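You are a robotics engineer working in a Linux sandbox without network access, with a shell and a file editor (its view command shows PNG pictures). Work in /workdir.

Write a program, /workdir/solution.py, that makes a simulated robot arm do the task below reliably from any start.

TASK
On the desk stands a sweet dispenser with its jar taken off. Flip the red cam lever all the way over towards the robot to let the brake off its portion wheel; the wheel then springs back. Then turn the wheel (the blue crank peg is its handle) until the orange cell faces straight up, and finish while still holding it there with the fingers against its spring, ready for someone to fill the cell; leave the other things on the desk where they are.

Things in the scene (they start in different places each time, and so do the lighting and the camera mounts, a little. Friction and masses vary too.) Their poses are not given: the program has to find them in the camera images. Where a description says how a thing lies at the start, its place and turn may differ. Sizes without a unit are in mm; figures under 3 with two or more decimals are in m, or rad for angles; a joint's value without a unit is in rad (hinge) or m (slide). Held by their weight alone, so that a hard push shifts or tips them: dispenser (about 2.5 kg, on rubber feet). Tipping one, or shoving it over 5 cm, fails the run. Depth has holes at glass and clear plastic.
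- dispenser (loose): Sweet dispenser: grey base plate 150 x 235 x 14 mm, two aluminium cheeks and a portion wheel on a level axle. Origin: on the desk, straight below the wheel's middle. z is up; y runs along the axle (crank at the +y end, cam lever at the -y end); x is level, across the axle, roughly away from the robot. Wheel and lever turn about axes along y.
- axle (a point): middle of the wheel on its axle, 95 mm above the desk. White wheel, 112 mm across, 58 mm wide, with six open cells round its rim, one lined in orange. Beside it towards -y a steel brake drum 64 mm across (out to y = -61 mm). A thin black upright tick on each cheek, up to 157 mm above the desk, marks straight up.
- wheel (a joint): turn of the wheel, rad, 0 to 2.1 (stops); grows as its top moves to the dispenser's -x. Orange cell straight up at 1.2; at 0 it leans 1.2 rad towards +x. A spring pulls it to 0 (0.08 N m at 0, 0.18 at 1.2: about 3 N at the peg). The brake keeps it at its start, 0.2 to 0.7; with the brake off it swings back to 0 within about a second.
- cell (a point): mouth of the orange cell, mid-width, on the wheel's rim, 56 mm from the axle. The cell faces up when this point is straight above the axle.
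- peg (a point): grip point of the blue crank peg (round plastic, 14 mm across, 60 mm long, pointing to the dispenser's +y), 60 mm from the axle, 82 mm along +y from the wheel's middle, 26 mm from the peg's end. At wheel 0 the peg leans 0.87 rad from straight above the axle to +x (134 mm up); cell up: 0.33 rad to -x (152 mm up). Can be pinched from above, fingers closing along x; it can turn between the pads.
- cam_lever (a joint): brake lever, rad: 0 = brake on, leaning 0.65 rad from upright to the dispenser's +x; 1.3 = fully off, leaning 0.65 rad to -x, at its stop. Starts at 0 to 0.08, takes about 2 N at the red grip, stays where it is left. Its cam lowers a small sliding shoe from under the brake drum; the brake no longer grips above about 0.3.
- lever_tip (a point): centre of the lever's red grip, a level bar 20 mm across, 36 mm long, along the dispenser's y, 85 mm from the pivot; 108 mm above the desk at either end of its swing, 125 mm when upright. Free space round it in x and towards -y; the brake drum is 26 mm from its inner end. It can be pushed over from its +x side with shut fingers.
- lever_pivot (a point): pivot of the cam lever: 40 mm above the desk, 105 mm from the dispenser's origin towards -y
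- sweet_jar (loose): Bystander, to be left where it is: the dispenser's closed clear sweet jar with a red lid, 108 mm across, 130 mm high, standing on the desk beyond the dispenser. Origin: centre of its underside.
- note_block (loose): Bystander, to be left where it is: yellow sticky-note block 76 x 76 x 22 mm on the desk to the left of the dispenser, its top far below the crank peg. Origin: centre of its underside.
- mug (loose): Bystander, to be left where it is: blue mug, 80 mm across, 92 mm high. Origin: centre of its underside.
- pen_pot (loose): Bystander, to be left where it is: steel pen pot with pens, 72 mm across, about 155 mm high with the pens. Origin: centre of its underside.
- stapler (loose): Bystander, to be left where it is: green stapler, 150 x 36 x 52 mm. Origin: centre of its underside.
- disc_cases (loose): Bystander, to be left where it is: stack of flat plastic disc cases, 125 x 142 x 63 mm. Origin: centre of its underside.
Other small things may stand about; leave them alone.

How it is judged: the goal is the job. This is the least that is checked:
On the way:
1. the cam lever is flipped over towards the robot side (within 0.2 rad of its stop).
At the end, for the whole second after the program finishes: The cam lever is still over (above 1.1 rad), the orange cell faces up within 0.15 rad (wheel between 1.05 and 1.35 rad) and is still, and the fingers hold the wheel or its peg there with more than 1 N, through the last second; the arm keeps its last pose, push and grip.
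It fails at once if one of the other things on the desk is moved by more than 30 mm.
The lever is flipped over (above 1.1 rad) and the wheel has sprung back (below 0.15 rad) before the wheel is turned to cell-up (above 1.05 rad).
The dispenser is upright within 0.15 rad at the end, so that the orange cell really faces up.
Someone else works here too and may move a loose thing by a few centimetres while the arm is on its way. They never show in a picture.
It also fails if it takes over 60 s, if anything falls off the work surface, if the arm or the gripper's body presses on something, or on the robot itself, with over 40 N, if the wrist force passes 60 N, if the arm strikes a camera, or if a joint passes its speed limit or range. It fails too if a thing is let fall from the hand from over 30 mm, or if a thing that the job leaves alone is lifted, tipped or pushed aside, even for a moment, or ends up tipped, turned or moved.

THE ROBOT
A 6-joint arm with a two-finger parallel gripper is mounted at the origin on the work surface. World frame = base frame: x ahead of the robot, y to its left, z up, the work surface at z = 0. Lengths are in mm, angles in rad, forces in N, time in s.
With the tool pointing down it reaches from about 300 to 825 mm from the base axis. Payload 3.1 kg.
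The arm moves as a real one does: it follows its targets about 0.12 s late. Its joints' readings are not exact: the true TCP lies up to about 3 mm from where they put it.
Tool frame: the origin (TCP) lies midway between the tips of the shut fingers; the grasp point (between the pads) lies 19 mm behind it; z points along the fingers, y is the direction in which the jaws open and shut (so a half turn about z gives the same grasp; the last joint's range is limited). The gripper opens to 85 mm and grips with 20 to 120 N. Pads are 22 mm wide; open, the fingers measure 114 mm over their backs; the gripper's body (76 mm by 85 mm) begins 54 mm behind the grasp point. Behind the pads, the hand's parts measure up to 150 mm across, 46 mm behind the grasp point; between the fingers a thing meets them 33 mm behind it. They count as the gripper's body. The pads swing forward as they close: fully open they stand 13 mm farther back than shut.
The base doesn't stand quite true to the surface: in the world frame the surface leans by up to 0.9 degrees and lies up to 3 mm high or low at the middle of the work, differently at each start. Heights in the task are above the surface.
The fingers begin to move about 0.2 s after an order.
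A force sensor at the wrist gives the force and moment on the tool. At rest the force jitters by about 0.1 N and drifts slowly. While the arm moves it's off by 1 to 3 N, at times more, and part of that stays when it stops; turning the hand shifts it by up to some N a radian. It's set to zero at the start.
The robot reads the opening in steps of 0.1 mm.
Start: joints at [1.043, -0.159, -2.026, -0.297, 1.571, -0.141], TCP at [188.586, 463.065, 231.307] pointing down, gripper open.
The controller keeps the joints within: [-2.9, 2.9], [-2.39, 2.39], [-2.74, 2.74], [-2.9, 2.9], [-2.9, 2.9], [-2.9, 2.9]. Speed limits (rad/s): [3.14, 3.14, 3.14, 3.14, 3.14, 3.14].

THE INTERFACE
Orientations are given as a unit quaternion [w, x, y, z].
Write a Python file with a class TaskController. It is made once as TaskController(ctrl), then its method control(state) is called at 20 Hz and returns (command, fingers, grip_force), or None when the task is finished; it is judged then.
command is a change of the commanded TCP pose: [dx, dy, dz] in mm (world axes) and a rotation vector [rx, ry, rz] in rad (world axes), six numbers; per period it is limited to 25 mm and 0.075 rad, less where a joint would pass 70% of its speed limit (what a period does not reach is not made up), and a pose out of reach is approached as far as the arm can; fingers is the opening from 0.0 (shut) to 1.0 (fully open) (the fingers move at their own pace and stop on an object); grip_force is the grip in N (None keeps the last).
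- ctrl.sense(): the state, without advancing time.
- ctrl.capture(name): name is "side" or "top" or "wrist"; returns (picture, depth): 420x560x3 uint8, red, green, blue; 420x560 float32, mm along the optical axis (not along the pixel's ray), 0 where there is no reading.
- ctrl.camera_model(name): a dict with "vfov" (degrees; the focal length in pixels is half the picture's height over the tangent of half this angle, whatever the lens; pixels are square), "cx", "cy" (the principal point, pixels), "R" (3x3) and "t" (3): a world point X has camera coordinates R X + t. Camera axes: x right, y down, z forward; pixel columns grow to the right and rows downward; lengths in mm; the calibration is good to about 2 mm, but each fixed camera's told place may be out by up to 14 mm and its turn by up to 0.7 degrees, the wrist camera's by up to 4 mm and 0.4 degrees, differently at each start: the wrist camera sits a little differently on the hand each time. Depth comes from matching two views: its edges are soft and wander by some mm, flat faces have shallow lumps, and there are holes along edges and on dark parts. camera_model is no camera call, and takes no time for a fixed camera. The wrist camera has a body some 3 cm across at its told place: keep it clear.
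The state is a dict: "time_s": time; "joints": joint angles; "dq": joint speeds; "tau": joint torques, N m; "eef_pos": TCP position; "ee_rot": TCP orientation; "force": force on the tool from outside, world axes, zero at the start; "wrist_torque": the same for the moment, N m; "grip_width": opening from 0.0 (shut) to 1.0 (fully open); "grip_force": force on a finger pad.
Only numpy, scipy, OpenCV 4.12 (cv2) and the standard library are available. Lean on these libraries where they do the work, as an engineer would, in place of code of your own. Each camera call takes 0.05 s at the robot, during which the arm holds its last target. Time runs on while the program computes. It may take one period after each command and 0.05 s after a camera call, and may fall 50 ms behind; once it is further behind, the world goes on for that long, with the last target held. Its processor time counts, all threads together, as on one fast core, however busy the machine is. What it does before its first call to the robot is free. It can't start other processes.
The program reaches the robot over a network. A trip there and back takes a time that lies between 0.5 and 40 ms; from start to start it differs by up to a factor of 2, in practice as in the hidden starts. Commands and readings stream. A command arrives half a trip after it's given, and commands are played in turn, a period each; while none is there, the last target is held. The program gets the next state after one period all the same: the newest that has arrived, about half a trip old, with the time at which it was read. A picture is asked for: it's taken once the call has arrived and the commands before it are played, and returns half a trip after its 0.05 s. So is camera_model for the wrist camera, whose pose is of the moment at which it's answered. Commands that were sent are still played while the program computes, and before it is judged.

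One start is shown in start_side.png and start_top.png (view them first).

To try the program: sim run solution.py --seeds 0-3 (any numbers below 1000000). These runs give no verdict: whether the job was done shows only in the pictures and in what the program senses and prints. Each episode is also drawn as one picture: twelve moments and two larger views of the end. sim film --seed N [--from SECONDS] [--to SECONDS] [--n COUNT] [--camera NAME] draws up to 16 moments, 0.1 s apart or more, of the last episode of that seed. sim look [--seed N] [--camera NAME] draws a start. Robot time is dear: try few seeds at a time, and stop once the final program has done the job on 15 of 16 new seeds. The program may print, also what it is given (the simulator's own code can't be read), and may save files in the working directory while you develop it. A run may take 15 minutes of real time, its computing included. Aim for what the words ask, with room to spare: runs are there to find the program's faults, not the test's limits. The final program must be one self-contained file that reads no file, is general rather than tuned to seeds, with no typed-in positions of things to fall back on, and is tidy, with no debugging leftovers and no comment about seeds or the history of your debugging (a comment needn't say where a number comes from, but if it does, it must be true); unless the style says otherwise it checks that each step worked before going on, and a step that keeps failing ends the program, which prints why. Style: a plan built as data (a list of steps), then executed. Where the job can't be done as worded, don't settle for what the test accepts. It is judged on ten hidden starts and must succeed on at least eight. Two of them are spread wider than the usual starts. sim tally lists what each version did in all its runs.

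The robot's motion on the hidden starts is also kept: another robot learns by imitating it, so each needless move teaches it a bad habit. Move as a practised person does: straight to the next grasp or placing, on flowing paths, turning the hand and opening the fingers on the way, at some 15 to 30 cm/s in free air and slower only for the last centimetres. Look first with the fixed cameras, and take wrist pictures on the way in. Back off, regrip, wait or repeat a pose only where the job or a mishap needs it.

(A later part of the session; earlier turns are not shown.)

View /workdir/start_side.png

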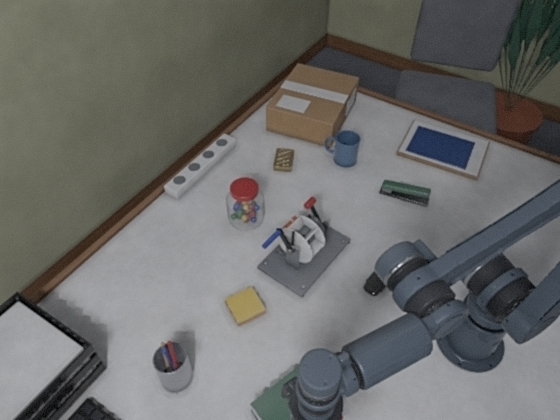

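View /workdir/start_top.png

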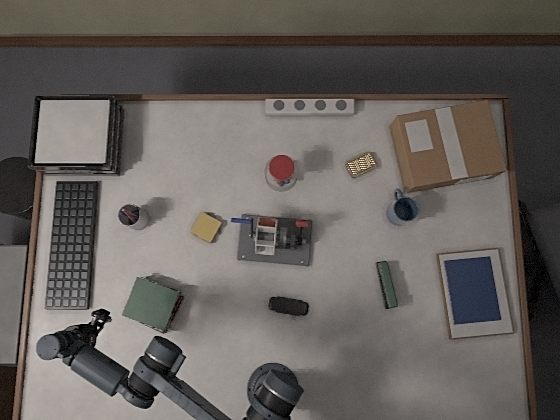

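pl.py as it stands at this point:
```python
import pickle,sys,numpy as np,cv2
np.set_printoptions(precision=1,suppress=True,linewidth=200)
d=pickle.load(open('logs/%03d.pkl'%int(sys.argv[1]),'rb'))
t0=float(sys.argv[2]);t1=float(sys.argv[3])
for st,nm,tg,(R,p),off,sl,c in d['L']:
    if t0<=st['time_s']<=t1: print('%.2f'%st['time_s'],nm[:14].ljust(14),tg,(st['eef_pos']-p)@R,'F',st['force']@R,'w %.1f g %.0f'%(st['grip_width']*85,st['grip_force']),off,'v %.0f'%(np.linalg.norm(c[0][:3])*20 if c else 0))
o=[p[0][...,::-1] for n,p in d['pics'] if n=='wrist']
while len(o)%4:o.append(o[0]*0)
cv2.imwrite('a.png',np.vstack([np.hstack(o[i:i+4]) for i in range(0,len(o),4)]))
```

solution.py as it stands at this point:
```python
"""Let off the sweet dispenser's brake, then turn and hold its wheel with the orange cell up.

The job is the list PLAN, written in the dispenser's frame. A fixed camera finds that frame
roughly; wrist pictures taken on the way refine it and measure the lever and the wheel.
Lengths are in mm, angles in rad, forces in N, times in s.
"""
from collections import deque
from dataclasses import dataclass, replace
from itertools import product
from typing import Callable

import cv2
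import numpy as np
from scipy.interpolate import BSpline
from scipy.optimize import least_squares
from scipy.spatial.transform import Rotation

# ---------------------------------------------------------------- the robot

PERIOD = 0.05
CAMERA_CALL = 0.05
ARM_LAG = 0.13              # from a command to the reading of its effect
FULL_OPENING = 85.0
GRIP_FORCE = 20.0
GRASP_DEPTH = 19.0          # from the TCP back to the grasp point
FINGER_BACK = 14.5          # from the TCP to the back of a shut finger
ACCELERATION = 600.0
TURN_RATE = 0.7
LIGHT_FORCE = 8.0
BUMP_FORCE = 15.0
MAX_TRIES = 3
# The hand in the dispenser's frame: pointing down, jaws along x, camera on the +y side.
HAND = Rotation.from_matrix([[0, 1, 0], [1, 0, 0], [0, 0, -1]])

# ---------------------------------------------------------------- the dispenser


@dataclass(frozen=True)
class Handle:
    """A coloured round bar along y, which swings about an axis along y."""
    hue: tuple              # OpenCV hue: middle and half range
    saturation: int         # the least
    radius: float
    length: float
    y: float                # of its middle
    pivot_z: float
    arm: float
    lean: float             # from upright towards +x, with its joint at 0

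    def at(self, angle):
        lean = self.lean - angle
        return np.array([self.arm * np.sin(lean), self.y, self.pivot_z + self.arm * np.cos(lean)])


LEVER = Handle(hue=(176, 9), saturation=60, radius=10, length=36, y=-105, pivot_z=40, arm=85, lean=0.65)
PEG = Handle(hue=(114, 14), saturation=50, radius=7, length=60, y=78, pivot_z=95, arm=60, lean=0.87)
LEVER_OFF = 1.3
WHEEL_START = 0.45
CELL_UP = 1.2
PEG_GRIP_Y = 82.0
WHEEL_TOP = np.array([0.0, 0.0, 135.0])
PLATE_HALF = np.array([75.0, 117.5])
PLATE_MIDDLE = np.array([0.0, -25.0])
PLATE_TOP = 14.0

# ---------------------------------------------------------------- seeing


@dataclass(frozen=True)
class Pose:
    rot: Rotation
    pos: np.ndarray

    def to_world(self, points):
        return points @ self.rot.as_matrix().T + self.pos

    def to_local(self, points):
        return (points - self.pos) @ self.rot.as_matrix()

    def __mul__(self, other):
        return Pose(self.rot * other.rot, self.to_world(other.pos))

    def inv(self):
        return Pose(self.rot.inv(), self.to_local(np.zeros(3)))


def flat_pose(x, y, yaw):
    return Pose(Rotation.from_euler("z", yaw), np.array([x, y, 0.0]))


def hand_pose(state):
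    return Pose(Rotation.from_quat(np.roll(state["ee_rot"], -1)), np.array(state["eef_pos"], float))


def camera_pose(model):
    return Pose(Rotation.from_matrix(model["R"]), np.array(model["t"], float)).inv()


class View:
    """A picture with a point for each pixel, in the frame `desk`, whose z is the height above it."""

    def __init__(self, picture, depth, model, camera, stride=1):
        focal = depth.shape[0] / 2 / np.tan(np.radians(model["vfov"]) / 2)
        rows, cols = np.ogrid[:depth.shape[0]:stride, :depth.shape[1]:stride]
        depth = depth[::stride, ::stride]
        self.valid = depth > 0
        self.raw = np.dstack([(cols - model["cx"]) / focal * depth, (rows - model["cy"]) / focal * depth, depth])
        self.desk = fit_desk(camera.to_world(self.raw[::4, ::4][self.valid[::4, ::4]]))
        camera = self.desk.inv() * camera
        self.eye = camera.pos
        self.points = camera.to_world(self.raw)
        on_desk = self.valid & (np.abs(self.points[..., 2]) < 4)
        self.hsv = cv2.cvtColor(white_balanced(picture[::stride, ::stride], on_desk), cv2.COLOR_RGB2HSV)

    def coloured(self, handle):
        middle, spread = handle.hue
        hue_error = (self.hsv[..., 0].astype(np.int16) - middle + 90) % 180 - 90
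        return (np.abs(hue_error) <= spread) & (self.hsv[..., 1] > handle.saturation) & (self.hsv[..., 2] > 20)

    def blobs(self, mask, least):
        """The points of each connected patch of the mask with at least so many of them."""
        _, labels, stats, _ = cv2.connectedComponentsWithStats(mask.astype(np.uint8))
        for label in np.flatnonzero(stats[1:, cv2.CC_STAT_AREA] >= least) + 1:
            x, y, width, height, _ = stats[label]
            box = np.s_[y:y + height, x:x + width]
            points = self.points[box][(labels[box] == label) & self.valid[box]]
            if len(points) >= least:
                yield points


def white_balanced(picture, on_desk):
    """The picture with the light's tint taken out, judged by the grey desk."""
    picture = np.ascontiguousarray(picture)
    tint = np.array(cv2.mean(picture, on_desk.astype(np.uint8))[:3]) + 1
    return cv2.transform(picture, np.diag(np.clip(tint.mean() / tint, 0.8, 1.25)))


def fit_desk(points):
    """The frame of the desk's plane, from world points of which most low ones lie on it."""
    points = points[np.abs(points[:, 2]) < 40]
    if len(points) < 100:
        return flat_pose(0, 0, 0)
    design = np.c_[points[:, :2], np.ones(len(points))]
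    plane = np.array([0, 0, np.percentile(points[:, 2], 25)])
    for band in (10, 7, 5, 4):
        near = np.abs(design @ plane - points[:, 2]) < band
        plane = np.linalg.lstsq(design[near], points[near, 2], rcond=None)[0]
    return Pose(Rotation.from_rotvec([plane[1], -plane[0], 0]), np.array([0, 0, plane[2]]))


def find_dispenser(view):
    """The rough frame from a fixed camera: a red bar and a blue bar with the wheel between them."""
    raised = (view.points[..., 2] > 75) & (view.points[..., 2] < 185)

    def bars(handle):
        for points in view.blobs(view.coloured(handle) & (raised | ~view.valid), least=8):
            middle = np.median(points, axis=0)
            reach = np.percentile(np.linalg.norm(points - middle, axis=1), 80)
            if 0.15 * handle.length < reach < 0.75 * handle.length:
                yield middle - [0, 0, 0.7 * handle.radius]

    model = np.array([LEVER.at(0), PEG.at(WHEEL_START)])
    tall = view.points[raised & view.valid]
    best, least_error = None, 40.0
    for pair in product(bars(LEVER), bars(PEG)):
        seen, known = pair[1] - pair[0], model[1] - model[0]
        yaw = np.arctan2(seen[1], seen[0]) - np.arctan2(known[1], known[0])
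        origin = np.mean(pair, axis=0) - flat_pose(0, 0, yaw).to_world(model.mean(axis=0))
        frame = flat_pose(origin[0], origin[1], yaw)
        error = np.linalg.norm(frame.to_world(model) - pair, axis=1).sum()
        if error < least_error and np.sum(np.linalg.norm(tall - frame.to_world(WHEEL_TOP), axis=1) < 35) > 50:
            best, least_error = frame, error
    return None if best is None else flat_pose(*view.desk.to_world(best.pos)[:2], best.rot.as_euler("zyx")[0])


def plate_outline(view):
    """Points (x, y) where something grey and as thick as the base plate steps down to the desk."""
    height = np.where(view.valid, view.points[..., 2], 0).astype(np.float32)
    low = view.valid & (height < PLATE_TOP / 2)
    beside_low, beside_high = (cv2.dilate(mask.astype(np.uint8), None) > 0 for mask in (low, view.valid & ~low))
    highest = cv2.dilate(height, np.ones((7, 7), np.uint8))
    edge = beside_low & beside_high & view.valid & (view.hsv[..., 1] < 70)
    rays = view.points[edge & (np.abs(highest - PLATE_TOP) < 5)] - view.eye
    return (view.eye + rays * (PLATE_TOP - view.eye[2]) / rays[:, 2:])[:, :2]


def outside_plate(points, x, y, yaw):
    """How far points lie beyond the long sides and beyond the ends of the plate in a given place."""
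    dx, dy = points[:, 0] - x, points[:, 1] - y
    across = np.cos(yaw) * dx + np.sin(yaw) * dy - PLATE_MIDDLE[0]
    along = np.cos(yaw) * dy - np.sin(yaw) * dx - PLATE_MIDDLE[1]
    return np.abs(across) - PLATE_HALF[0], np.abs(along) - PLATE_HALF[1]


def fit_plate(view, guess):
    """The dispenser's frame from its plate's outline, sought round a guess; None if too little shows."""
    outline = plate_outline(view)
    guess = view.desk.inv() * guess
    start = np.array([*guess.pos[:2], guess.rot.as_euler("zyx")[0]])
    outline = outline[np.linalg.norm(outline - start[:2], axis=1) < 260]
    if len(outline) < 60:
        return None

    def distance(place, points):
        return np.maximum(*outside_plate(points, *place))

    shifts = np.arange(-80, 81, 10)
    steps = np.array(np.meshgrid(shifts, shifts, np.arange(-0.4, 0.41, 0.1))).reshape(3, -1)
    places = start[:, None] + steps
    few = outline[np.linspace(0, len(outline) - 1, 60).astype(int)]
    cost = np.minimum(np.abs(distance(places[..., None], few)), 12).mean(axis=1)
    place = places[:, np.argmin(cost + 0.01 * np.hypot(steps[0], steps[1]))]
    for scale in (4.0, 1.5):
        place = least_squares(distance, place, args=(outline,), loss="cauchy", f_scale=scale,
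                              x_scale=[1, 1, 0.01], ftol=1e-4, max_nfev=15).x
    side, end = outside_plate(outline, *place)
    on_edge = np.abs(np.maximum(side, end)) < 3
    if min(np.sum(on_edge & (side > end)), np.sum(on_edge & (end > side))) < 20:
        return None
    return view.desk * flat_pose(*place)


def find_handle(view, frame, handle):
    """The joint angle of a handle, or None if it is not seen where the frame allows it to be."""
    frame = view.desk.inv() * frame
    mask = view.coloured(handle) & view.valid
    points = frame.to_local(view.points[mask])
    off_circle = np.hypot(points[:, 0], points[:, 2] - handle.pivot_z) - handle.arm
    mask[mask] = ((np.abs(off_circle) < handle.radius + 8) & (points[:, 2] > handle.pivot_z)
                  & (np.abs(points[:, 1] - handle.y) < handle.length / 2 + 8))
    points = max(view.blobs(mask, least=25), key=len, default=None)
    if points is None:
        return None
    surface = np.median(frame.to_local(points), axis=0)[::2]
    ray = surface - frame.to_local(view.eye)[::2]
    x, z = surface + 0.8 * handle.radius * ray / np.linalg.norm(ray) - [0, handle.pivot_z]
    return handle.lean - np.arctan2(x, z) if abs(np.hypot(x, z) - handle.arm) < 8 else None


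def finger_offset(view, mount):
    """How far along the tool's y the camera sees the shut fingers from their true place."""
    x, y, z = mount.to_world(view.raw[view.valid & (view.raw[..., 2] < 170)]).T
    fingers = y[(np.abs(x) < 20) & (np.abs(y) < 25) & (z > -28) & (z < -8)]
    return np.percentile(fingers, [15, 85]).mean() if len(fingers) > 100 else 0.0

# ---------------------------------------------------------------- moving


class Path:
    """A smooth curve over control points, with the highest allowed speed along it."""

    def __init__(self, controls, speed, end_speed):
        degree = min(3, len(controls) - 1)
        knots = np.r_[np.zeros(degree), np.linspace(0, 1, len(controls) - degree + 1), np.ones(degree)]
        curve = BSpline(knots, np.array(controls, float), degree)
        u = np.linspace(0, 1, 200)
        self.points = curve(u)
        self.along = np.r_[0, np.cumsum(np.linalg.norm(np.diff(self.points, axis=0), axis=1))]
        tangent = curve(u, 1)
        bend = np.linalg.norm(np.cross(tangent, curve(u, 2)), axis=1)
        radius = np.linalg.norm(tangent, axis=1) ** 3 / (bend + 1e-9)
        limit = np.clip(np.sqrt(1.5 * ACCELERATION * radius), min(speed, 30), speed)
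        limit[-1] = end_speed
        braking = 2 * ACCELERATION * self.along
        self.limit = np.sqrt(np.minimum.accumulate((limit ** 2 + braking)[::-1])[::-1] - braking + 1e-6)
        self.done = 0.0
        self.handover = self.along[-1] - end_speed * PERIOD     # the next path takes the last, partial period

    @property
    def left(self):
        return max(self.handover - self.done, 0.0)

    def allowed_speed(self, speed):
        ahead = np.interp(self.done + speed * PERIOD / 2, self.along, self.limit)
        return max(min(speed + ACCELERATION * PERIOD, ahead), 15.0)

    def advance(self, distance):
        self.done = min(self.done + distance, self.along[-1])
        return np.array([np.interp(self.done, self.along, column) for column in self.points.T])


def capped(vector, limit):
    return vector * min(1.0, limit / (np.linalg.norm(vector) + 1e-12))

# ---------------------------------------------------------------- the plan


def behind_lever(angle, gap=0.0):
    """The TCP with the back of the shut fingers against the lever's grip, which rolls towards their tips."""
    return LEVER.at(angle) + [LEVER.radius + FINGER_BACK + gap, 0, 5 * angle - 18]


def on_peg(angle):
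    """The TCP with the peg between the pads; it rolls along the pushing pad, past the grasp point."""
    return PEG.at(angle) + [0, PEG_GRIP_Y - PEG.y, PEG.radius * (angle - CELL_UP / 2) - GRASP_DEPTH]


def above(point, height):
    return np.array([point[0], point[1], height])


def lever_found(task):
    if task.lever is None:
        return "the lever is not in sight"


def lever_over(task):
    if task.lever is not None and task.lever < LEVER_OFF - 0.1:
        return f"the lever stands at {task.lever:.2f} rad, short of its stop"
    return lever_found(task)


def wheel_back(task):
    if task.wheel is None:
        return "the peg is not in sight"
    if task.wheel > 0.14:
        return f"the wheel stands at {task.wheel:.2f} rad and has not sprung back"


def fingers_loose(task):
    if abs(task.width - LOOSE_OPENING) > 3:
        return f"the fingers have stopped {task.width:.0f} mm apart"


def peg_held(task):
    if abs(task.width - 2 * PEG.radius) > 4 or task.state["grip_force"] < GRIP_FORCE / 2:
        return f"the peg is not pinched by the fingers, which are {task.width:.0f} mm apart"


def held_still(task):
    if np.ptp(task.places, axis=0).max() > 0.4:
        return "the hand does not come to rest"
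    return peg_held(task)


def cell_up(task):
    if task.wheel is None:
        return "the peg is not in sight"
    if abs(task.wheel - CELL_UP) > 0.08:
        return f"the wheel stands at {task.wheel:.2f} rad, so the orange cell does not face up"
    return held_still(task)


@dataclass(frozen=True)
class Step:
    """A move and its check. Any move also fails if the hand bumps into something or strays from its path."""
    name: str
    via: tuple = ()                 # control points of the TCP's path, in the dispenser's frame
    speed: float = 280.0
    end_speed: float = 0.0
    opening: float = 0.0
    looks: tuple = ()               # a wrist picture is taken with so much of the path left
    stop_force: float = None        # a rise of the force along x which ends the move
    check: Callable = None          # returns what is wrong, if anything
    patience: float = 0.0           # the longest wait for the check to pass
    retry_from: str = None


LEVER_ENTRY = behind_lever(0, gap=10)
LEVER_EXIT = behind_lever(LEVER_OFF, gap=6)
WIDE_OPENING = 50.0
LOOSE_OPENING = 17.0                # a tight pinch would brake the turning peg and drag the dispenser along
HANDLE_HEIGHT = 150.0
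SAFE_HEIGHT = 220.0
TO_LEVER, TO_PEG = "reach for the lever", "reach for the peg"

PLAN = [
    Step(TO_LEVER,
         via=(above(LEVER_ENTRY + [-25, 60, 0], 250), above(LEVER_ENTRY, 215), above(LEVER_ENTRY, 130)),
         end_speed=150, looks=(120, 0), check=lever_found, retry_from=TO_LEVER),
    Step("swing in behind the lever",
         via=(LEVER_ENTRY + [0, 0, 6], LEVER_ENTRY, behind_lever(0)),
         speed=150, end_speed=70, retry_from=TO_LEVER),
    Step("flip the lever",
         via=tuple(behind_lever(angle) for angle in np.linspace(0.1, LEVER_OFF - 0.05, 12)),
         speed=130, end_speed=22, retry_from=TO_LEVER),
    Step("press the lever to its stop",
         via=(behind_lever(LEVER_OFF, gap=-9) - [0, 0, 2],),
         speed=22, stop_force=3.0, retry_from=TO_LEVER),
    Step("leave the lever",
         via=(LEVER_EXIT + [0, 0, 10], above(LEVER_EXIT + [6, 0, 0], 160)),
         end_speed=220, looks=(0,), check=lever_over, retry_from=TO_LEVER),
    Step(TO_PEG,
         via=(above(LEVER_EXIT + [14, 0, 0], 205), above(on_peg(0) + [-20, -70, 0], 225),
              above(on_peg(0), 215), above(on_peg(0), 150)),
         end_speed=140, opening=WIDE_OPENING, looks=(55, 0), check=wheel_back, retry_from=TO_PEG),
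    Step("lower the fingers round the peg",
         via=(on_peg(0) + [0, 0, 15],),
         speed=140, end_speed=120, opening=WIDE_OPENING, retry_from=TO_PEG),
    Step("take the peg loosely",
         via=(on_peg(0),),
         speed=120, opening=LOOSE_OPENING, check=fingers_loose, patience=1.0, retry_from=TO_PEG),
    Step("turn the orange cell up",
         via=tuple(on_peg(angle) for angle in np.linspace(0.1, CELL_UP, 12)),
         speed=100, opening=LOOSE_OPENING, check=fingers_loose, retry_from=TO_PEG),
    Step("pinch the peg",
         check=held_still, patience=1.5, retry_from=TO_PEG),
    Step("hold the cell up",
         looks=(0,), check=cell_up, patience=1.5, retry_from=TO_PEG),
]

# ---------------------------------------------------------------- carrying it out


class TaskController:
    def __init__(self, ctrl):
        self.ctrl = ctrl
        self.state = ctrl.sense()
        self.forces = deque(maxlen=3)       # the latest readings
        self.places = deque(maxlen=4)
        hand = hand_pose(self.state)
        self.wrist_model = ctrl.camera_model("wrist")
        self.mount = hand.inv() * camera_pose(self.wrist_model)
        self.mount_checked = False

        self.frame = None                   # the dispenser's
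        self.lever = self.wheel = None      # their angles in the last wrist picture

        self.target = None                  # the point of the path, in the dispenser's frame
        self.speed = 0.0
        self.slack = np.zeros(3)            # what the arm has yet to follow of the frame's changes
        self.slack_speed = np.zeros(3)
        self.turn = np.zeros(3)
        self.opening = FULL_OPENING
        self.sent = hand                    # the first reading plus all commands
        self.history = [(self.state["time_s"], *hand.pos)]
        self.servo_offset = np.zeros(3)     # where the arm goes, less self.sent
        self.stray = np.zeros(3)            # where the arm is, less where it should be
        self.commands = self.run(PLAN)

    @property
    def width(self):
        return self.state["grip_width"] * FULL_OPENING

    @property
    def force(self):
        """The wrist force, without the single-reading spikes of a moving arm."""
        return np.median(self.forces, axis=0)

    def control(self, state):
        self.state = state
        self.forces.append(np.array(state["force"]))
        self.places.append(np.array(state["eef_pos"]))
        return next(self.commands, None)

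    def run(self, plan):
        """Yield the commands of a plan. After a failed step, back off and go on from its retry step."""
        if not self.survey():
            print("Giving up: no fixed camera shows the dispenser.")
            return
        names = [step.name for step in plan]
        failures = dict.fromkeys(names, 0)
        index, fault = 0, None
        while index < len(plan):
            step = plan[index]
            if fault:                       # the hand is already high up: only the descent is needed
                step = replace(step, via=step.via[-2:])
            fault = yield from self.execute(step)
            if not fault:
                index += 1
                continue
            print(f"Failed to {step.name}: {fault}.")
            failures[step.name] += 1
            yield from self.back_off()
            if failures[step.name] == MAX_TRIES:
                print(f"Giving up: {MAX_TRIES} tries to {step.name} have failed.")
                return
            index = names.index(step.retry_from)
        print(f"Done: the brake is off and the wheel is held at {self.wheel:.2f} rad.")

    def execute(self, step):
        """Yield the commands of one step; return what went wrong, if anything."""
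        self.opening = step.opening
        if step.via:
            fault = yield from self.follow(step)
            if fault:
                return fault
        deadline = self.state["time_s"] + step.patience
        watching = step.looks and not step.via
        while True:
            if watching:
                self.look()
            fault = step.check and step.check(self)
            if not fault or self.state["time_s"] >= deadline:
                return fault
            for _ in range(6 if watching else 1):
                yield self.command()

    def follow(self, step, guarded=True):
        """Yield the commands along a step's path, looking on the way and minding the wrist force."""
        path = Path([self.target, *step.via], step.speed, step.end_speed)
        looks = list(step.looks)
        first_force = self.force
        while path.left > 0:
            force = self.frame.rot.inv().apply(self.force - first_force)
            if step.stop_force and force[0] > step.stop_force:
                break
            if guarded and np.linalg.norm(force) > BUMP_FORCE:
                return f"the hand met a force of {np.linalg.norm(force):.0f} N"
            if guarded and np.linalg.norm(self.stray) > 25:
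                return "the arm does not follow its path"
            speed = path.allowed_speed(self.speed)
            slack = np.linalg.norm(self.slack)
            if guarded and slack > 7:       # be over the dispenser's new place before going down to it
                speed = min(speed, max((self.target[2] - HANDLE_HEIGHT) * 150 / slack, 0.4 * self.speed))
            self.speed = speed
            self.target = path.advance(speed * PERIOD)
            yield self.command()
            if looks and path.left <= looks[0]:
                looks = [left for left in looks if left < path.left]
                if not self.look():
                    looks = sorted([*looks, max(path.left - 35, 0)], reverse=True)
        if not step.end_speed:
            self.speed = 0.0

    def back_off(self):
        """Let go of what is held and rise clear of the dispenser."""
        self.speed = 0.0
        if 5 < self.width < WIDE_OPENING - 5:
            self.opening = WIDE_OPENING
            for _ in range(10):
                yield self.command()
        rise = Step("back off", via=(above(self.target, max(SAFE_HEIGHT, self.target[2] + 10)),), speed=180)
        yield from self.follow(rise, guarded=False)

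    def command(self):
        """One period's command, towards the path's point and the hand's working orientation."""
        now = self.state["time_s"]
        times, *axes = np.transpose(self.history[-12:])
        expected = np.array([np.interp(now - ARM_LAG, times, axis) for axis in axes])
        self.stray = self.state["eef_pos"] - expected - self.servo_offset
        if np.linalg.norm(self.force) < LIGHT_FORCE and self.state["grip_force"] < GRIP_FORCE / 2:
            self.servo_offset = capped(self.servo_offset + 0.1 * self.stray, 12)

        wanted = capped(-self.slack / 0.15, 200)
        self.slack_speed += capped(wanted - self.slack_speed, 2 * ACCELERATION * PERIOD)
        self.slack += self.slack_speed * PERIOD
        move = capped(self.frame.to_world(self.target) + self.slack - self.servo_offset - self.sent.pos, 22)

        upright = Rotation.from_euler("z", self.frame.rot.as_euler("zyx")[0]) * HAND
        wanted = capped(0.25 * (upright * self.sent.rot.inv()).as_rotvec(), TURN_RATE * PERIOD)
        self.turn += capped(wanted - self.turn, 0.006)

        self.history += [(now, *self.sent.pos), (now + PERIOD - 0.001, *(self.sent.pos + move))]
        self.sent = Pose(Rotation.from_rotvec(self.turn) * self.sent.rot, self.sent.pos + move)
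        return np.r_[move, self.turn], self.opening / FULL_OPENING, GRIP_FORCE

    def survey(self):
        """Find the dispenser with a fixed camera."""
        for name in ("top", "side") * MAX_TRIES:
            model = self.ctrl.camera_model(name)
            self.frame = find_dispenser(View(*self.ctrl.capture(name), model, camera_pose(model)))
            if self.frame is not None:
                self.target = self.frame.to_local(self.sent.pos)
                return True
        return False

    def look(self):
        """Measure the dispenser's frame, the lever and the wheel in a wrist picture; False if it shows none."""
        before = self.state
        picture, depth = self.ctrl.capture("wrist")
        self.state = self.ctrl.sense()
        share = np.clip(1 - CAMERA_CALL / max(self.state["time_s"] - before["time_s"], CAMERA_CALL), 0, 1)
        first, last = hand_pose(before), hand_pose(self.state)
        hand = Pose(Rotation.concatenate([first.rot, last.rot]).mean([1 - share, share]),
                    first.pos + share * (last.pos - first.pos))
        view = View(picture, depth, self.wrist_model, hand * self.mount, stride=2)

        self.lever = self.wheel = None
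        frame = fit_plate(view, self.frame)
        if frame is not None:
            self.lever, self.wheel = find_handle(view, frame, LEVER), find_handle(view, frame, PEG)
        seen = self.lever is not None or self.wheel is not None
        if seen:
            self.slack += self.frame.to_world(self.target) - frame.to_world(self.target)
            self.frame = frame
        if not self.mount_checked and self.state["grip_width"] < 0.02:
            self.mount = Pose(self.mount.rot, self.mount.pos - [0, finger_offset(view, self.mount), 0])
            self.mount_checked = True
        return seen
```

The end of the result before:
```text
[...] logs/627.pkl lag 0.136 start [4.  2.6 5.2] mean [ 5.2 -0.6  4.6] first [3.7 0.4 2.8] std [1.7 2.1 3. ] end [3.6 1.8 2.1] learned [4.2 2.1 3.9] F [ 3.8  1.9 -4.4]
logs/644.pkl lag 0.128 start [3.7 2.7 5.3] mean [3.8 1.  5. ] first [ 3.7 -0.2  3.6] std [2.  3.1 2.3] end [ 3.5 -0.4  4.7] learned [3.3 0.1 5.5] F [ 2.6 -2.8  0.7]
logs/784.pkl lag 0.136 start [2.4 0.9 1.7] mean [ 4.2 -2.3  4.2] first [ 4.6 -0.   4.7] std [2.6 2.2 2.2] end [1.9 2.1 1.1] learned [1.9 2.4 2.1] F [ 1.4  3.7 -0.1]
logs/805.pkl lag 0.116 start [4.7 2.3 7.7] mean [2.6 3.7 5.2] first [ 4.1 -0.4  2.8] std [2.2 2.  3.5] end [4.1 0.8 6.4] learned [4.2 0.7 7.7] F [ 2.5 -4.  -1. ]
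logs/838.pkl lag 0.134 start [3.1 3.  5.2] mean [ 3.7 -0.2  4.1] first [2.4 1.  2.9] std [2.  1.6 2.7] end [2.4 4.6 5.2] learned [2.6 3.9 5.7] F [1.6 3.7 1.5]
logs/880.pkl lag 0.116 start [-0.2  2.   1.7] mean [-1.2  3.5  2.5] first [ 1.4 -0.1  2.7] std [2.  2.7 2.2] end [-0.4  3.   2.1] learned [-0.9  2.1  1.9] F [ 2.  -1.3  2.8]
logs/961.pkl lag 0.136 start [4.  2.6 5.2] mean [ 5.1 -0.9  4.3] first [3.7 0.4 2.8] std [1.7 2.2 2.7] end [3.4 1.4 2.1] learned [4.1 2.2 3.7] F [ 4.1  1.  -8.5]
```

```bash
cd /workdir; python3 - <<'E'
s=open('solution.py').read()
def rep(a,b):
    global s
    assert s.count(a)==1,a
    s=s.replace(a,b)
rep("LIGHT_FORCE = 8.0\n","RESTING_FORCE = 2.5         # the pinching hand leans on the peg, so that it cannot lift the dispenser\nGIVE = 0.06                 # mm per N and period, by which the pinching hand yields\nLIGHT_FORCE = 8.0\n")
rep('''        if np.linalg.norm(self.force) < LIGHT_FORCE and self.state["grip_force"] < GRIP_FORCE / 2:
''','''        if self.pinching:
            self.servo_offset -= self.frame.rot.apply(GIVE * self.strain)
        elif np.linalg.norm(self.force) < LIGHT_FORCE:
''')
rep('''    def control(self, state):
        self.state = state
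        self.forces.append(np.array(state["force"]))
        self.places.append(np.array(state["eef_pos"]))
''','''    @property
    def pinching(self):
        return abs(self.width - 2 * PEG.radius) < 4 and self.state["grip_force"] > GRIP_FORCE / 2

    @property
    def strain(self):
        """The force on the pinching hand, in the dispenser's frame, that does not serve to hold the wheel."""
        return self.frame.rot.inv().apply(self.force) * [0, 1, 1] - [0, 0, RESTING_FORCE]

    def control(self, state):
        self.state = state
        self.forces.append(np.array(state["force"]))
        self.places.append(np.array(state["eef_pos"]))
        calm = self.pinching and np.linalg.norm(self.strain) < 3.5 and np.ptp(self.places, axis=0).max() < 0.4
        self.calm_periods = self.calm_periods + 1 if calm else 0
''')
rep("        self.places = deque(maxlen=4)\n","        self.places = deque(maxlen=3)\n        self.calm_periods = 0               # for which the peg has been pinched without strain or motion\n")
a=s.index("def peg_held");b=s.index("def cell_up")
s=s[:a]+'''def held_still(task):
    if not task.pinching:
        return f"the peg is not pinched by the fingers, which are {task.width:.0f} mm apart"
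    if task.calm_periods < 6:
        return "the hand does not come to rest on the peg"


'''+s[b:]
rep("check=held_still, patience=1.5","check=held_still, patience=3.0")
open('solution.py','w').write(s)
E
cat solution.py tail.txt post.txt > dev.py; sim run dev.py --seeds 1,6,14,12 | tee o.txt | grep -v "reach for\|leave the"; for k in $(grep -o "log [0-9]*" o.txt | cut -c5- | head -3); do echo; python3 pl.py $k 8.0 12 | grep -v "^.*turn the"; done
```

```text
seed 1: ran (25.69 s)
  peaks (forces smoothed over 0.04 s; joint_speed as a share of its limit): {'wrist_N': 12.58, 'joint_speed': 0.39}
  printed:
    survey [647. 172.   0.] [0.   0.   0.05]
    Failed to pinch the peg: the hand does not come to rest on the peg.
    Failed to pinch the peg: the hand does not come to rest on the peg.
    22.88 hold the cell up tgt [-19.  82. 137.] frame [654.9 146.8  -0.8] [-0.006  0.009  0.134] lev None wh 1.166
    Done: the brake is off and the wheel is held at 1.17 rad.
    log 156 mount [  75.9    6.7 -141.7] force [ 2.2 -0.9  5.2] grip 23.6 13.1
    23.28 hold the cell up tgt [-19.  82. 137.] frame [655.2 146.8  -0.8] [-0.006  0.009  0.136] lev None wh 1.168
      post [-0.06 -0.03 -0.02] [1.8 0.3 5.5] 23.6
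    23.63 hold the cell up tgt [-19.  82. 137.] frame [655.  146.8  -0.9] [-0.006  0.01   0.135] lev None wh 1.167
      post [-0.06 -0.03 -0.03] [1.9 0.2 5.4] 23.6
    23.98 hold the cell up tgt [-19.  82. 137.] frame [654.8 146.7  -0.9] [-0.005  0.009  0.13 ] lev None wh 1.168
      post [-0.05 -0.03 -0.02] [1.9 0.3 5.4] 23.6
    24.33 hold the cell up tgt [-19.  82. 137.] frame [654.9 147.   -0.9] [-0.005  0.009  0.134] lev None wh 1.171
      post [-0.06 -0.04 -0.03] [2.  0.3 5.4] 23.6
seed 6: ran (11.93 s)
  peaks (forces smoothed over 0.04 s; joint_speed as a share of its limit): {'wrist_N': 10.96, 'joint_speed': 0.24}
  printed:
    survey [512.  71.   0.] [ 0.    0.   -0.24]
    9.12 hold the cell up tgt [-19.  82. 137.] frame [525.3  75.3   7. ] [-0.004  0.009 -0.286] lev None wh 1.205
    Done: the brake is off and the wheel is held at 1.21 rad.
    log 386 mount [  75.9    3.1 -141.7] force [ 3.7 -3.5  1.1] grip 23.1 12.9
    9.53 hold the cell up tgt [-19.  82. 137.] frame [525.3  75.    7.1] [-0.004  0.009 -0.283] lev None wh 1.203
      post [-0.1   0.02 -0.03] [ 3.9 -3.3  1.2] 23.1
    9.88 hold the cell up tgt [-19.  82. 137.] frame [525.4  75.4   7.1] [-0.004  0.009 -0.285] lev None wh 1.205
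      post [-0.1   0.02 -0.02] [ 4.  -3.4  1.2] 23.1
    10.22 hold the cell up tgt [-19.  82. 137.] frame [525.2  75.3   7.1] [-0.004  0.009 -0.288] lev None wh 1.21
      post [-0.09  0.02 -0.02] [ 3.9 -3.4  1.3] 23.1
    10.58 hold the cell up tgt [-19.  82. 137.] frame [525.3  75.3   7.1] [-0.004  0.009 -0.287] lev None wh 1.207
      post [-0.1   0.02 -0.03] [ 4.  -3.3  1.3] 23.1
seed 14: ran (11.92 s)
  peaks (forces smoothed over 0.04 s; joint_speed as a share of its limit): {'wrist_N': 8.3, 'joint_speed': 0.41}
  printed:
    survey [529.  33.   0.] [0.   0.   0.49]
    9.11 hold the cell up tgt [-19.  82. 137.] frame [532.9  19.6   0.7] [-0.012 -0.006  0.507] lev None wh 1.195
    Done: the brake is off and the wheel is held at 1.19 rad.
    log 564 mount [  75.9    2.8 -141.7] force [4.9 4.2 1.7] grip 23.0 13.1
    9.52 hold the cell up tgt [-19.  82. 137.] frame [533.   19.4   0.6] [-0.012 -0.005  0.508] lev None wh 1.195
      post [-0.09 -0.03 -0.03] [5.7 3.4 1.5] 23.0
    9.87 hold the cell up tgt [-19.  82. 137.] frame [533.1  19.6   0.7] [-0.012 -0.006  0.51 ] lev None wh 1.196
      post [-0.09 -0.04 -0.03] [5.7 3.5 1.5] 23.0
    10.22 hold the cell up tgt [-19.  82. 137.] frame [533.   19.5   0.7] [-0.012 -0.006  0.509] lev None wh 1.194
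      post [-0.09 -0.04 -0.03] [5.7 3.4 1.6] 23.0
    10.57 hold the cell up tgt [-19.  82. 137.] frame [533.   19.6   0.6] [-0.012 -0.005  0.508] lev None wh 1.197
      post [-0.09 -0.04 -0.03] [5.7 3.4 1.5] 23.0
seed 12: ran (11.87 s)
  peaks (forces smoothed over 0.04 s; joint_speed as a share of its limit): {'wrist_N': 9.81, 'joint_speed': 0.22}
  printed:
    survey [580. 113.   0.] [ 0.    0.   -0.47]
    9.06 hold the cell up tgt [-19.  82. 137.] frame [576.6 104.9   2.9] [-0.008 -0.013 -0.388] lev None wh 1.207
    Done: the brake is off and the wheel is held at 1.21 rad.
    log 880 mount [  75.9    4.4 -141.7] force [3.9 0.6 2.5] grip 23.3 13.1
    9.47 hold the cell up tgt [-19.  82. 137.] frame [576.4 105.    2.9] [-0.008 -0.013 -0.394] lev None wh 1.213
      post [-0.03  0.03 -0.05] [4.4 2.4 4.5] 23.5
    9.82 hold the cell up tgt [-19.  82. 137.] frame [576.2 105.    2.9] [-0.008 -0.013 -0.395] lev None wh 1.214
      post [-0.17  0.06 -0.12] [4.3 2.5 4.7] 23.5
    10.17 hold the cell up tgt [-19.  82. 137.] frame [576.5 105.    2.9] [-0.008 -0.013 -0.393] lev None wh 1.215
      post [-0.18  0.06 -0.13] [4.4 2.3 4.6] 23.5
    10.53 hold the cell up tgt [-19.  82. 137.] frame [576.6 104.9   2.9] [-0.008 -0.013 -0.393] lev None wh 1.217
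      post [-0.18  0.05 -0.12] [4.3 2.3 4.7] 23.5
seed 1 drawn, picture: /workdir/pics/film_30_1.png
seed 6 drawn, picture: /workdir/pics/film_30_6.png
seed 12 drawn, picture: /workdir/pics/film_30_12.png
seed 14 drawn, picture: /workdir/pics/film_30_14.png
4 run

8.17 pinch the peg  [-19.4  82.  137. ] [-17.4  81.7 134.4] F [3.4 2.1 0.8] w 17.1 g 2 [4.3 2.4 4.6] v 4
8.22 pinch the peg  [-19.4  82.  137. ] [-18.8  81.7 134.3] F [ 3.5  2.7 -1. ] w 17.1 g 2 [4.3 2.3 4.4] v 4
8.27 pinch the peg  [-19.4  82.  137. ] [-19.7  81.7 134.2] F [ 3.5  2.2 -2.5] w 17.1 g 2 [4.3 2.3 4.1] v 4
8.32 pinch the peg  [-19.4  82.  137. ] [-20.1  81.7 134.2] F [ 3.9  1.9 -4.3] w 17.1 g 2 [4.2 2.3 3.9] v 5
8.37 pinch the peg  [-19.4  82.  137. ] [-20.2  81.6 134.5] F [ 3.7  1.3 -4.2] w 17.1 g 2 [4.1 2.2 3.7] v 4
8.42 pinch the peg  [-19.4  82.  137. ] [-20.1  81.3 135. ] F [ 5.4  1.  -6.7] w 13.1 g 23 [4.1 2.1 4.2] v 8
8.47 pinch the peg  [-19.4  82.  137. ] [-20.2  81.3 135. ] F [ 5.1  0.6 -8. ] w 13.1 g 23 [4.2 2.1 4.7] v 11
8.52 pinch the peg  [-19.4  82.  137. ] [-20.2  81.3 135.1] F [ 4.4  0.5 -8.1] w 13.1 g 23 [4.2 2.1 5.3] v 13
8.57 pinch the peg  [-19.4  82.  137. ] [-20.3  81.3 135.2] F [ 4.4  0.5 -8.1] w 13.1 g 23 [4.2 2.  6. ] v 13
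8.62 pinch the peg  [-19.4  82.  137. ] [-20.3  81.3 135.2] F [ 4.6  0.5 -8.2] w 13.1 g 23 [4.2 2.  6.6] v 13
8.67 pinch the peg  [-19.4  82.  137. ] [-20.3  81.3 135.2] F [ 4.5  0.5 -8.1] w 13.1 g 23 [4.2 2.  7.2] v 13
8.72 pinch the peg  [-19.4  82.  137. ] [-20.2  81.3 135.2] F [ 4.1  0.3 -8.8] w 13.1 g 23 [4.2 1.9 7.9] v 13
8.77 pinch the peg  [-19.4  82.  137. ] [-20.1  81.3 135.2] F [ 3.9  0.2 -8.6] w 13.1 g 23 [4.2 1.9 8.6] v 13
8.82 pinch the peg  [-19.4  82.  137. ] [-19.9  81.3 135.3] F [ 3.5  0.1 -8.6] w 13.1 g 23 [4.2 1.9 9.2] v 13
8.87 pinch the peg  [-19.4  82.  137. ] [-19.7  81.3 135.3] F [ 2.9  0.1 -8.2] w 13.1 g 23 [4.2 1.9 9.9] v 13
8.92 pinch the peg  [-19.4  82.  137. ] [-19.6  81.3 135.3] F [ 2.3  0.2 -8.1] w 13.1 g 23 [ 4.2  1.9 10.5] v 13
8.97 pinch the peg  [-19.4  82.  137. ] [-19.5  81.3 135.4] F [ 2.1 -0.4 -8. ] w 13.1 g 23 [ 4.2  1.9 11.2] v 13
9.02 pinch the peg  [-19.4  82.  137. ] [-19.3  81.3 135.4] F [ 1.5 -0.5 -7.9] w 13.1 g 23 [ 4.2  1.9 11.8] v 13
9.07 pinch the peg  [-19.4  82.  137. ] [-19.   81.3 135.4] F [-0.  -0.1 -4.9] w 13.1 g 23 [ 4.2  2.  12.4] v 12
9.12 pinch the peg  [-19.4  82.  137. ] [-18.6  81.4 135.4] F [-2.1 -1.1 -1.2] w 13.1 g 24 [ 4.2  2.  12.9] v 9
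9.17 pinch the peg  [-19.4  82.  137. ] [-18.2  81.5 135.4] F [-4.4 -1.8  2.9] w 13.1 g 24 [ 4.2  2.1 13.1] v 5
9.22 pinch the peg  [-19.4  82.  137. ] [-17.6  81.5 135.6] F [-4.3 -1.9  5.9] w 13.1 g 24 [ 4.2  2.2 13.1] v 2
9.27 pinch the peg  [-19.4  82.  137. ] [-17.2  81.6 135.5] F [-6.6 -1.6  9.8] w 13.1 g 25 [ 4.2  2.3 12.8] v 5
9.32 pinch the peg  [-19.4  82.  137. ] [-17.   81.6 135.4] F [-5.1 -1.1  9.8] w 13.1 g 25 [ 4.2  2.4 12.4] v 9
9.37 pinch the peg  [-19.4  82.  137. ] [-16.9  81.6 135.5] F [-4.8 -1.4  9.3] w 13.1 g 25 [ 4.2  2.5 12. ] v 9
9.42 pinch the peg  [-19.4  82.  137. ] [-16.9  81.6 135.5] F [-4.8 -1.3  8.8] w 13.1 g 24 [ 4.2  2.5 11.6] v 8
9.47 pinch the peg  [-19.4  82.  137. ] [-16.9  81.6 135.5] F [-4.7 -1.5  8.7] w 13.1 g 24 [ 4.1  2.6 11.2] v 8
9.52 pinch the peg  [-19.4  82.  137. ] [-16.9  81.6 135.5] F [-4.7 -1.4  8.7] w 13.1 g 24 [ 4.1  2.7 10.8] v 8
9.57 pinch the peg  [-19.4  82.  137. ] [-16.9  81.6 135.5] F [-4.7 -1.5  8.7] w 13.1 g 24 [ 4.1  2.8 10.4] v 8
9.62 pinch the peg  [-19.4  82.  137. ] [-16.9  81.6 135.5] F [-4.7 -1.4  8.8] w 13.1 g 24 [ 4.1  2.9 10.1] v 8
9.67 pinch the peg  [-19.4  82.  137. ] [-16.9  81.6 135.5] F [-4.7 -1.4  8.7] w 13.1 g 24 [4.1 2.9 9.7] v 8
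9.72 pinch the peg  [-19.4  82.  137. ] [-16.9  81.6 135.5] F [-4.7 -1.5  8.8] w 13.1 g 24 [4.1 3.  9.3] v 8
9.77 pinch the peg  [-19.4  82.  137. ] [-16.9  81.6 135.5] F [-4.7 -1.5  8.8] w 13.1 g 24 [4.1 3.1 8.9] v 8
9.82 pinch the peg  [-19.4  82.  137. ] [-17.1  81.6 135.4] F [-4.4 -1.4  9.6] w 13.1 g 25 [4.  3.2 8.6] v 8
9.87 pinch the peg  [-19.4  82.  137. ] [-17.2  81.6 135.4] F [-4.4 -1.3 10.3] w 13.1 g 25 [4.  3.3 8.1] v 9
9.92 pinch the peg  [-19.4  82.  137. ] [-17.3  81.6 135.3] F [-4.6 -1.2 10.9] w 13.1 g 25 [4.  3.3 7.7] v 9
9.97 pinch the peg  [-19.4  82.  137. ] [-17.4  81.6 135.3] F [-4.5 -1.  11.5] w 13.1 g 25 [4.  3.4 7.2] v 10
10.02 pinch the peg  [-19.4  82.  137. ] [-17.6  81.6 135.2] F [-3.9 -0.7 11.6] w 13.1 g 25 [4.  3.5 6.6] v 11
10.07 pinch the peg  [-19.4  82.  137. ] [-17.9  81.6 135.2] F [-2.9 -0.6 10.4] w 13.1 g 25 [4.  3.5 6.1] v 11
10.12 pinch the peg  [-19.4  82.  137. ] [-18.1  81.5 135.2] F [-2.1 -0.6  9.3] w 13.1 g 25 [4.  3.5 5.6] v 9
10.17 pinch the peg  [-19.4  82.  137. ] [-18.4  81.5 135.1] F [-1.2 -0.2  8.5] w 13.1 g 24 [4.  3.6 5.2] v 8
10.22 pinch the peg  [-19.4  82.  137. ] [-18.7  81.5 135.1] F [-0.1 -0.3  7.3] w 13.1 g 24 [4.  3.6 4.9] v 7
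10.27 pinch the peg  [-19.4  82.  137. ] [-18.9  81.5 135. ] F [ 0.7 -0.   6.4] w 13.1 g 24 [4.  3.6 4.6] v 6
10.32 pinch the peg  [-19.4  82.  137. ] [-19.1  81.5 135. ] F [1.4 0.1 5.5] w 13.1 g 24 [3.9 3.6 4.3] v 5
10.37 pinch the peg  [-19.4  82.  137. ] [-19.3  81.5 135. ] F [1.8 0.4 4.9] w 13.1 g 24 [3.9 3.6 4.1] v 4
10.42 pinch the peg  [-19.4  82.  137. ] [-19.5  81.5 134.9] F [2.5 0.2 4.4] w 13.1 g 24 [3.9 3.6 4. ] v 3
10.47 pinch the peg  [-19.4  82.  137. ] [-19.8  81.4 134.9] F [3.9 0.2 2.5] w 13.1 g 24 [3.9 3.6 3.9] v 2
10.52 pinch the peg  [-19.4  82.  137. ] [-20.1  81.4 134.9] F [4.9 0.1 0.7] w 13.1 g 24 [4.  3.5 3.9] v 0
10.57 pinch the peg  [-19.4  82.  137. ] [-20.2  81.4 134.9] F [ 5.9  0.8 -1.2] w 13.1 g 24 [4.  3.5 4. ] v 2
10.62 pinch the peg  [-19.4  82.  137. ] [-20.3  81.4 134.9] F [ 6.7  1.  -2.3] w 13.1 g 24 [4.  3.5 4.2] v 5
10.67 pinch the peg  [-19.4  82.  137. ] [-20.3  81.4 134.9] F [ 6.5  0.9 -2.1] w 13.1 g 24 [4.  3.4 4.5] v 6
10.72 pinch the peg  [-19.4  82.  137. ] [-20.3  81.4 134.9] F [ 6.4  0.9 -2.2] w 13.1 g 24 [4.  3.4 4.8] v 6
10.77 pinch the peg  [-19.4  82.  137. ] [-20.3  81.4 134.9] F [ 6.5  0.8 -2.2] w 13.1 g 24 [4.  3.3 5.1] v 6
10.82 pinch the peg  [-19.4  82.  137. ] [-20.3  81.4 134.9] F [ 6.5  0.9 -2.2] w 13.1 g 24 [4.  3.3 5.3] v 6
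10.87 pinch the peg  [-19.4  82.  137. ] [-20.3  81.4 134.9] F [ 6.4  0.9 -2.2] w 13.1 g 24 [4.  3.2 5.6] v 6
10.92 pinch the peg  [-19.4  82.  137. ] [-20.3  81.4 134.9] F [ 6.5  0.9 -2.2] w 13.1 g 24 [4.  3.2 5.9] v 6
10.97 pinch the peg  [-19.4  82.  137. ] [-20.3  81.4 134.9] F [ 6.5  0.9 -2.2] w 13.1 g 24 [4.  3.1 6.2] v 6
11.02 pinch the peg  [-19.4  82.  137. ] [-20.3  81.4 134.9] F [ 6.5  0.9 -2.1] w 13.1 g 24 [4.  3.1 6.5] v 6
11.07 pinch the peg  [-19.4  82.  137. ] [-20.3  81.4 134.9] F [ 6.5  0.9 -2.2] w 13.1 g 24 [4.  3.  6.8] v 6
11.12 pinch the peg  [-19.4  82.  137. ] [-20.3  81.4 134.9] F [ 6.5  0.8 -2.1] w 13.1 g 24 [4.1 3.  7. ] v 6
11.17 pinch the peg  [-19.4  82.  137. ] [-20.3  81.4 134.9] F [ 6.6  0.8 -2.2] w 13.1 g 24 [4.1 2.9 7.3] v 6
11.22 pinch the peg  [-19.4  82.  137. ] [-20.3  81.4 134.9] F [ 6.6  0.9 -2. ] w 13.1 g 24 [4.1 2.9 7.6] v 6
11.27 pinch the peg  [-19.4  82.  137. ] [-20.2  81.4 135. ] F [ 6.4  0.7 -2.7] w 13.1 g 24 [4.1 2.8 7.9] v 6
11.32 pinch the peg  [-19.4  82.  137. ] [-20.1  81.4 135. ] F [ 6.2  1.  -3.2] w 13.1 g 23 [4.1 2.8 8.2] v 6
11.37 pinch the peg  [-19.4  82.  137. ] [-20.   81.4 135.1] F [ 6.2  0.7 -3.7] w 13.1 g 23 [4.1 2.7 8.5] v 7
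11.42 pinch the peg  [-19.4  82.  137. ] [-20.   81.4 135.4] F [ 2.5  0.4 -1.2] w 18.8 g 1 [4.1 2.7 8.3] v 5
11.47 pinch the peg  [-19.4  82.  137. ] [-19.7  81.4 135.5] F [ 2.3  0.5 -0.7] w 26.2 g 1 [4.  2.6 8.1] v 4
11.52 pinch the peg  [-19.4  82.  137. ] [-19.6  81.5 135.5] F [ 1.9  0.  -1.6] w 33.7 g 1 [4.  2.6 8. ] v 3
11.57 pinch the peg  [-19.4  82.  137. ] [-19.5  81.4 135.7] F [ 1.7 -0.  -1.4] w 41.1 g 1 [4.  2.6 7.9] v 2
11.62 pinch the peg  [-19.4  82.  137. ] [-19.4  81.4 135.7] F [ 1.7  0.1 -1.4] w 48.5 g 1 [4.1 2.5 7.8] v 2
11.67 pinch the peg  [-19.4  82.  138.5] [-19.5  81.4 135.6] F [ 2.4  0.2 -2. ] w 50.0 g 1 [4.1 2.5 7.7] v 32
11.72 pinch the peg  [-19.4  82.  141.5] [-19.5  81.4 135.6] F [ 2.5  0.  -2.2] w 50.0 g 1 [4.1 2.4 7.6] v 62
11.77 pinch the peg  [-19.4  82.  146. ] [-19.4  81.4 135.6] F [ 2.6  0.2 -2. ] w 50.0 g 1 [4.1 2.4 7.5] v 92
11.82 pinch the peg  [-19.4  82.  152. ] [-19.5  81.4 135.6] F [ 3.2  0.3 -1. ] w 50.0 g 1 [4.1 2.3 7.3] v 123
11.87 pinch the peg  [-19.4  82.  159.5] [-20.1  81.5 135.8] F [ 3.   0.3 -1.6] w 50.0 g 1 [4.  2.3 7. ] v 157
11.92 pinch the peg  [-19.4  82.  168.5] [-21.2  81.3 137.3] F [ 2.7  0.4 -3.7] w 50.0 g 1 [3.8 2.2 6.4] v 191
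11.97 pinch the peg  [-19.4  82.  177.5] [-21.3  81.2 142.7] F [ 2.7 -1.  -3.3] w 50.0 g 1 [3.7 2.1 6. ] v 190

8.02 pinch the peg  [-19.4  82.  137. ] [-16.6  80.2 136.5] F [ 3.3 -2.1  1.4] w 17.1 g 2 [4.4 0.4 8.4] v 3
8.07 pinch the peg  [-19.4  82.  137. ] [-18.   80.7 136. ] F [ 3.  -2.8  0.9] w 17.1 g 1 [4.5 0.3 8.4] v 3
8.12 pinch the peg  [-19.4  82.  137. ] [-18.8  81.2 135.7] F [ 3.  -2.9  0.9] w 17.1 g 1 [4.5 0.3 8.2] v 2
8.17 pinch the peg  [-19.4  82.  137. ] [-19.3  81.7 135.5] F [ 3.3 -3.   0.4] w 17.1 g 1 [4.5 0.3 8.1] v 2
8.22 pinch the peg  [-19.4  82.  137. ] [-19.6  82.1 135.4] F [ 3.3 -3.2 -0.2] w 17.1 g 2 [4.5 0.3 8. ] v 3
8.27 pinch the peg  [-19.4  82.  137. ] [-19.7  82.1 135.2] F [ 3.2 -3.8  0.2] w 12.9 g 23 [4.5 0.5 8.1] v 5
8.32 pinch the peg  [-19.4  82.  137. ] [-19.7  82.1 135.3] F [ 3.5 -4.3 -0.8] w 12.9 g 23 [4.6 0.7 8.3] v 6
8.37 pinch the peg  [-19.4  82.  137. ] [-19.7  82.1 135.3] F [ 3.5 -4.7 -1.4] w 12.9 g 23 [4.7 0.9 8.5] v 7
8.42 pinch the peg  [-19.4  82.  137. ] [-19.7  82.1 135.3] F [ 3.8 -4.4 -1.3] w 12.9 g 23 [4.8 1.2 8.7] v 7
8.47 pinch the peg  [-19.4  82.  137. ] [-19.9  82.1 135.2] F [ 3.3 -4.1  0.5] w 12.9 g 23 [4.8 1.5 8.9] v 7
8.52 pinch the peg  [-19.4  82.  137. ] [-19.9  82.1 135.2] F [ 3.5 -3.7  0. ] w 12.9 g 23 [4.9 1.7 9.1] v 6
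8.57 pinch the peg  [-19.4  82.  137. ] [-20.   82.1 135.2] F [ 3.6 -3.4  0.5] w 12.9 g 23 [5.  1.9 9.2] v 5
8.62 pinch the peg  [-19.4  82.  137. ] [-20.   82.1 135.1] F [ 3.6 -3.3  0.8] w 12.9 g 23 [5.  2.1 9.3] v 5
8.67 pinch the peg  [-19.4  82.  137. ] [-20.1  82.1 135.1] F [ 3.7 -3.1  0.8] w 12.9 g 23 [5.1 2.3 9.4] v 4
8.72 pinch the peg  [-19.4  82.  137. ] [-20.1  82.1 135.1] F [ 3.8 -3.5  1.1] w 12.9 g 23 [5.2 2.5 9.5] v 4
8.77 pinch the peg  [-19.4  82.  137. ] [-20.2  82.1 135.1] F [ 3.7 -3.4  1.2] w 12.9 g 23 [5.2 2.7 9.6] v 4
8.82 pinch the peg  [-19.4  82.  137. ] [-20.3  82.1 135. ] F [ 3.8 -3.2  1.2] w 12.9 g 23 [5.3 2.9 9.7] v 4
8.87 pinch the peg  [-19.4  82.  137. ] [-20.3  82.1 135. ] F [ 4.  -3.   1.2] w 12.9 g 23 [5.3 3.  9.8] v 4
8.92 pinch the peg  [-19.4  82.  137. ] [-20.4  82.1 135. ] F [ 4.1 -2.7  1.2] w 12.9 g 23 [5.4 3.2 9.9] v 4
8.97 pinch the peg  [-19.4  82.  137. ] [-20.5  82.1 135. ] F [ 4.3 -2.8  1.1] w 12.9 g 23 [5.4 3.4 9.9] v 4
9.02 pinch the peg  [-19.4  82.  137. ] [-20.5  82.1 135. ] F [ 4.5 -2.7  1.3] w 12.9 g 23 [ 5.5  3.5 10. ] v 4
9.07 pinch the peg  [-19.4  82.  137. ] [-20.6  82.1 134.9] F [ 4.5 -2.5  1.2] w 12.9 g 23 [ 5.5  3.7 10.1] v 4
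9.12 hold the cell  [-19.4  82.  137. ] [-19.9  81.2 134.7] F [ 4.5 -2.3  1.2] w 12.9 g 23 [ 5.5  3.7 10.1] v 0

8.01 pinch the peg  [-19.4  82.  137. ] [-14.7  85.3 137.8] F [3.3 1.1 3.7] w 17.1 g 1 [0.6 4.3 5.8] v 7
8.06 pinch the peg  [-19.4  82.  137. ] [-16.1  85.3 137.5] F [ 2.9 -0.   2.5] w 17.1 g 1 [0.7 4.6 5.8] v 7
8.11 pinch the peg  [-19.4  82.  137. ] [-17.   85.3 137.1] F [2.9 0.1 2.6] w 17.1 g 1 [0.7 4.9 5.8] v 6
8.16 pinch the peg  [-19.4  82.  137. ] [-17.7  85.  136.7] F [3.5 2.2 2.1] w 17.1 g 1 [0.7 5.2 5.8] v 5
8.21 pinch the peg  [-19.4  82.  137. ] [-18.4  84.5 136.3] F [3.2 2.5 1.4] w 17.1 g 1 [0.7 5.4 5.7] v 4
8.26 pinch the peg  [-19.4  82.  137. ] [-18.7  84.4 136. ] F [2.3 5.8 3.7] w 13.1 g 23 [0.8 5.3 5.8] v 3
8.31 pinch the peg  [-19.4  82.  137. ] [-18.8  84.3 136. ] F [2.9 7.5 2.8] w 13.1 g 23 [0.9 4.9 5.8] v 7
8.36 pinch the peg  [-19.4  82.  137. ] [-18.9  84.3 136. ] F [3.3 7.8 2.5] w 13.1 g 23 [1.1 4.6 5.7] v 9
8.41 pinch the peg  [-19.4  82.  137. ] [-19.   84.3 136. ] F [3.4 7.3 2.1] w 13.1 g 23 [1.4 4.2 5.8] v 9
8.46 pinch the peg  [-19.4  82.  137. ] [-19.1  84.3 136. ] F [3.7 6.8 1.6] w 13.1 g 23 [1.6 3.8 5.8] v 9
8.51 pinch the peg  [-19.4  82.  137. ] [-19.2  84.3 135.9] F [4.4 6.1 1. ] w 13.1 g 23 [1.8 3.4 5.8] v 8
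8.56 pinch the peg  [-19.4  82.  137. ] [-19.4  84.3 135.9] F [4.8 5.4 0.5] w 13.1 g 23 [1.9 3.1 5.9] v 7
8.61 pinch the peg  [-19.4  82.  137. ] [-19.5  84.3 135.9] F [5.1 5.  0.2] w 13.1 g 23 [2.1 2.8 6.1] v 7
8.66 pinch the peg  [-19.4  82.  137. ] [-19.6  84.4 135.8] F [5.3 4.4 0.3] w 13.1 g 23 [2.2 2.6 6.2] v 7
8.71 pinch the peg  [-19.4  82.  137. ] [-19.7  84.4 135.8] F [5.6 3.9 0.6] w 13.1 g 23 [2.4 2.3 6.3] v 6
8.76 pinch the peg  [-19.4  82.  137. ] [-19.8  84.4 135.7] F [5.5 3.6 1.1] w 13.1 g 23 [2.5 2.1 6.4] v 5
8.81 pinch the peg  [-19.4  82.  137. ] [-19.9  84.4 135.7] F [5.6 3.3 1.5] w 13.1 g 23 [2.6 1.9 6.5] v 5
8.86 pinch the peg  [-19.4  82.  137. ] [-20.   84.4 135.6] F [5.6 3.1 1.8] w 13.1 g 23 [2.7 1.8 6.6] v 4
8.91 pinch the peg  [-19.4  82.  137. ] [-20.1  84.4 135.6] F [5.6 2.8 2. ] w 13.1 g 23 [2.8 1.6 6.6] v 4
8.96 pinch the peg  [-19.4  82.  137. ] [-20.1  84.4 135.6] F [5.7 2.6 2.2] w 13.1 g 23 [2.8 1.5 6.7] v 3
9.01 pinch the peg  [-19.4  82.  137. ] [-20.2  84.4 135.5] F [5.9 2.3 2.2] w 13.1 g 23 [2.9 1.3 6.7] v 3
9.06 pinch the peg  [-19.4  82.  137. ] [-20.3  84.4 135.5] F [5.9 2.1 2.2] w 13.1 g 23 [3.  1.2 6.7] v 3
9.11 hold the cell  [-19.4  82.  137. ] [-19.4  83.8 135.4] F [6.3 1.3 1.7] w 13.1 g 23 [3.  1.2 6.7] v 0
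```

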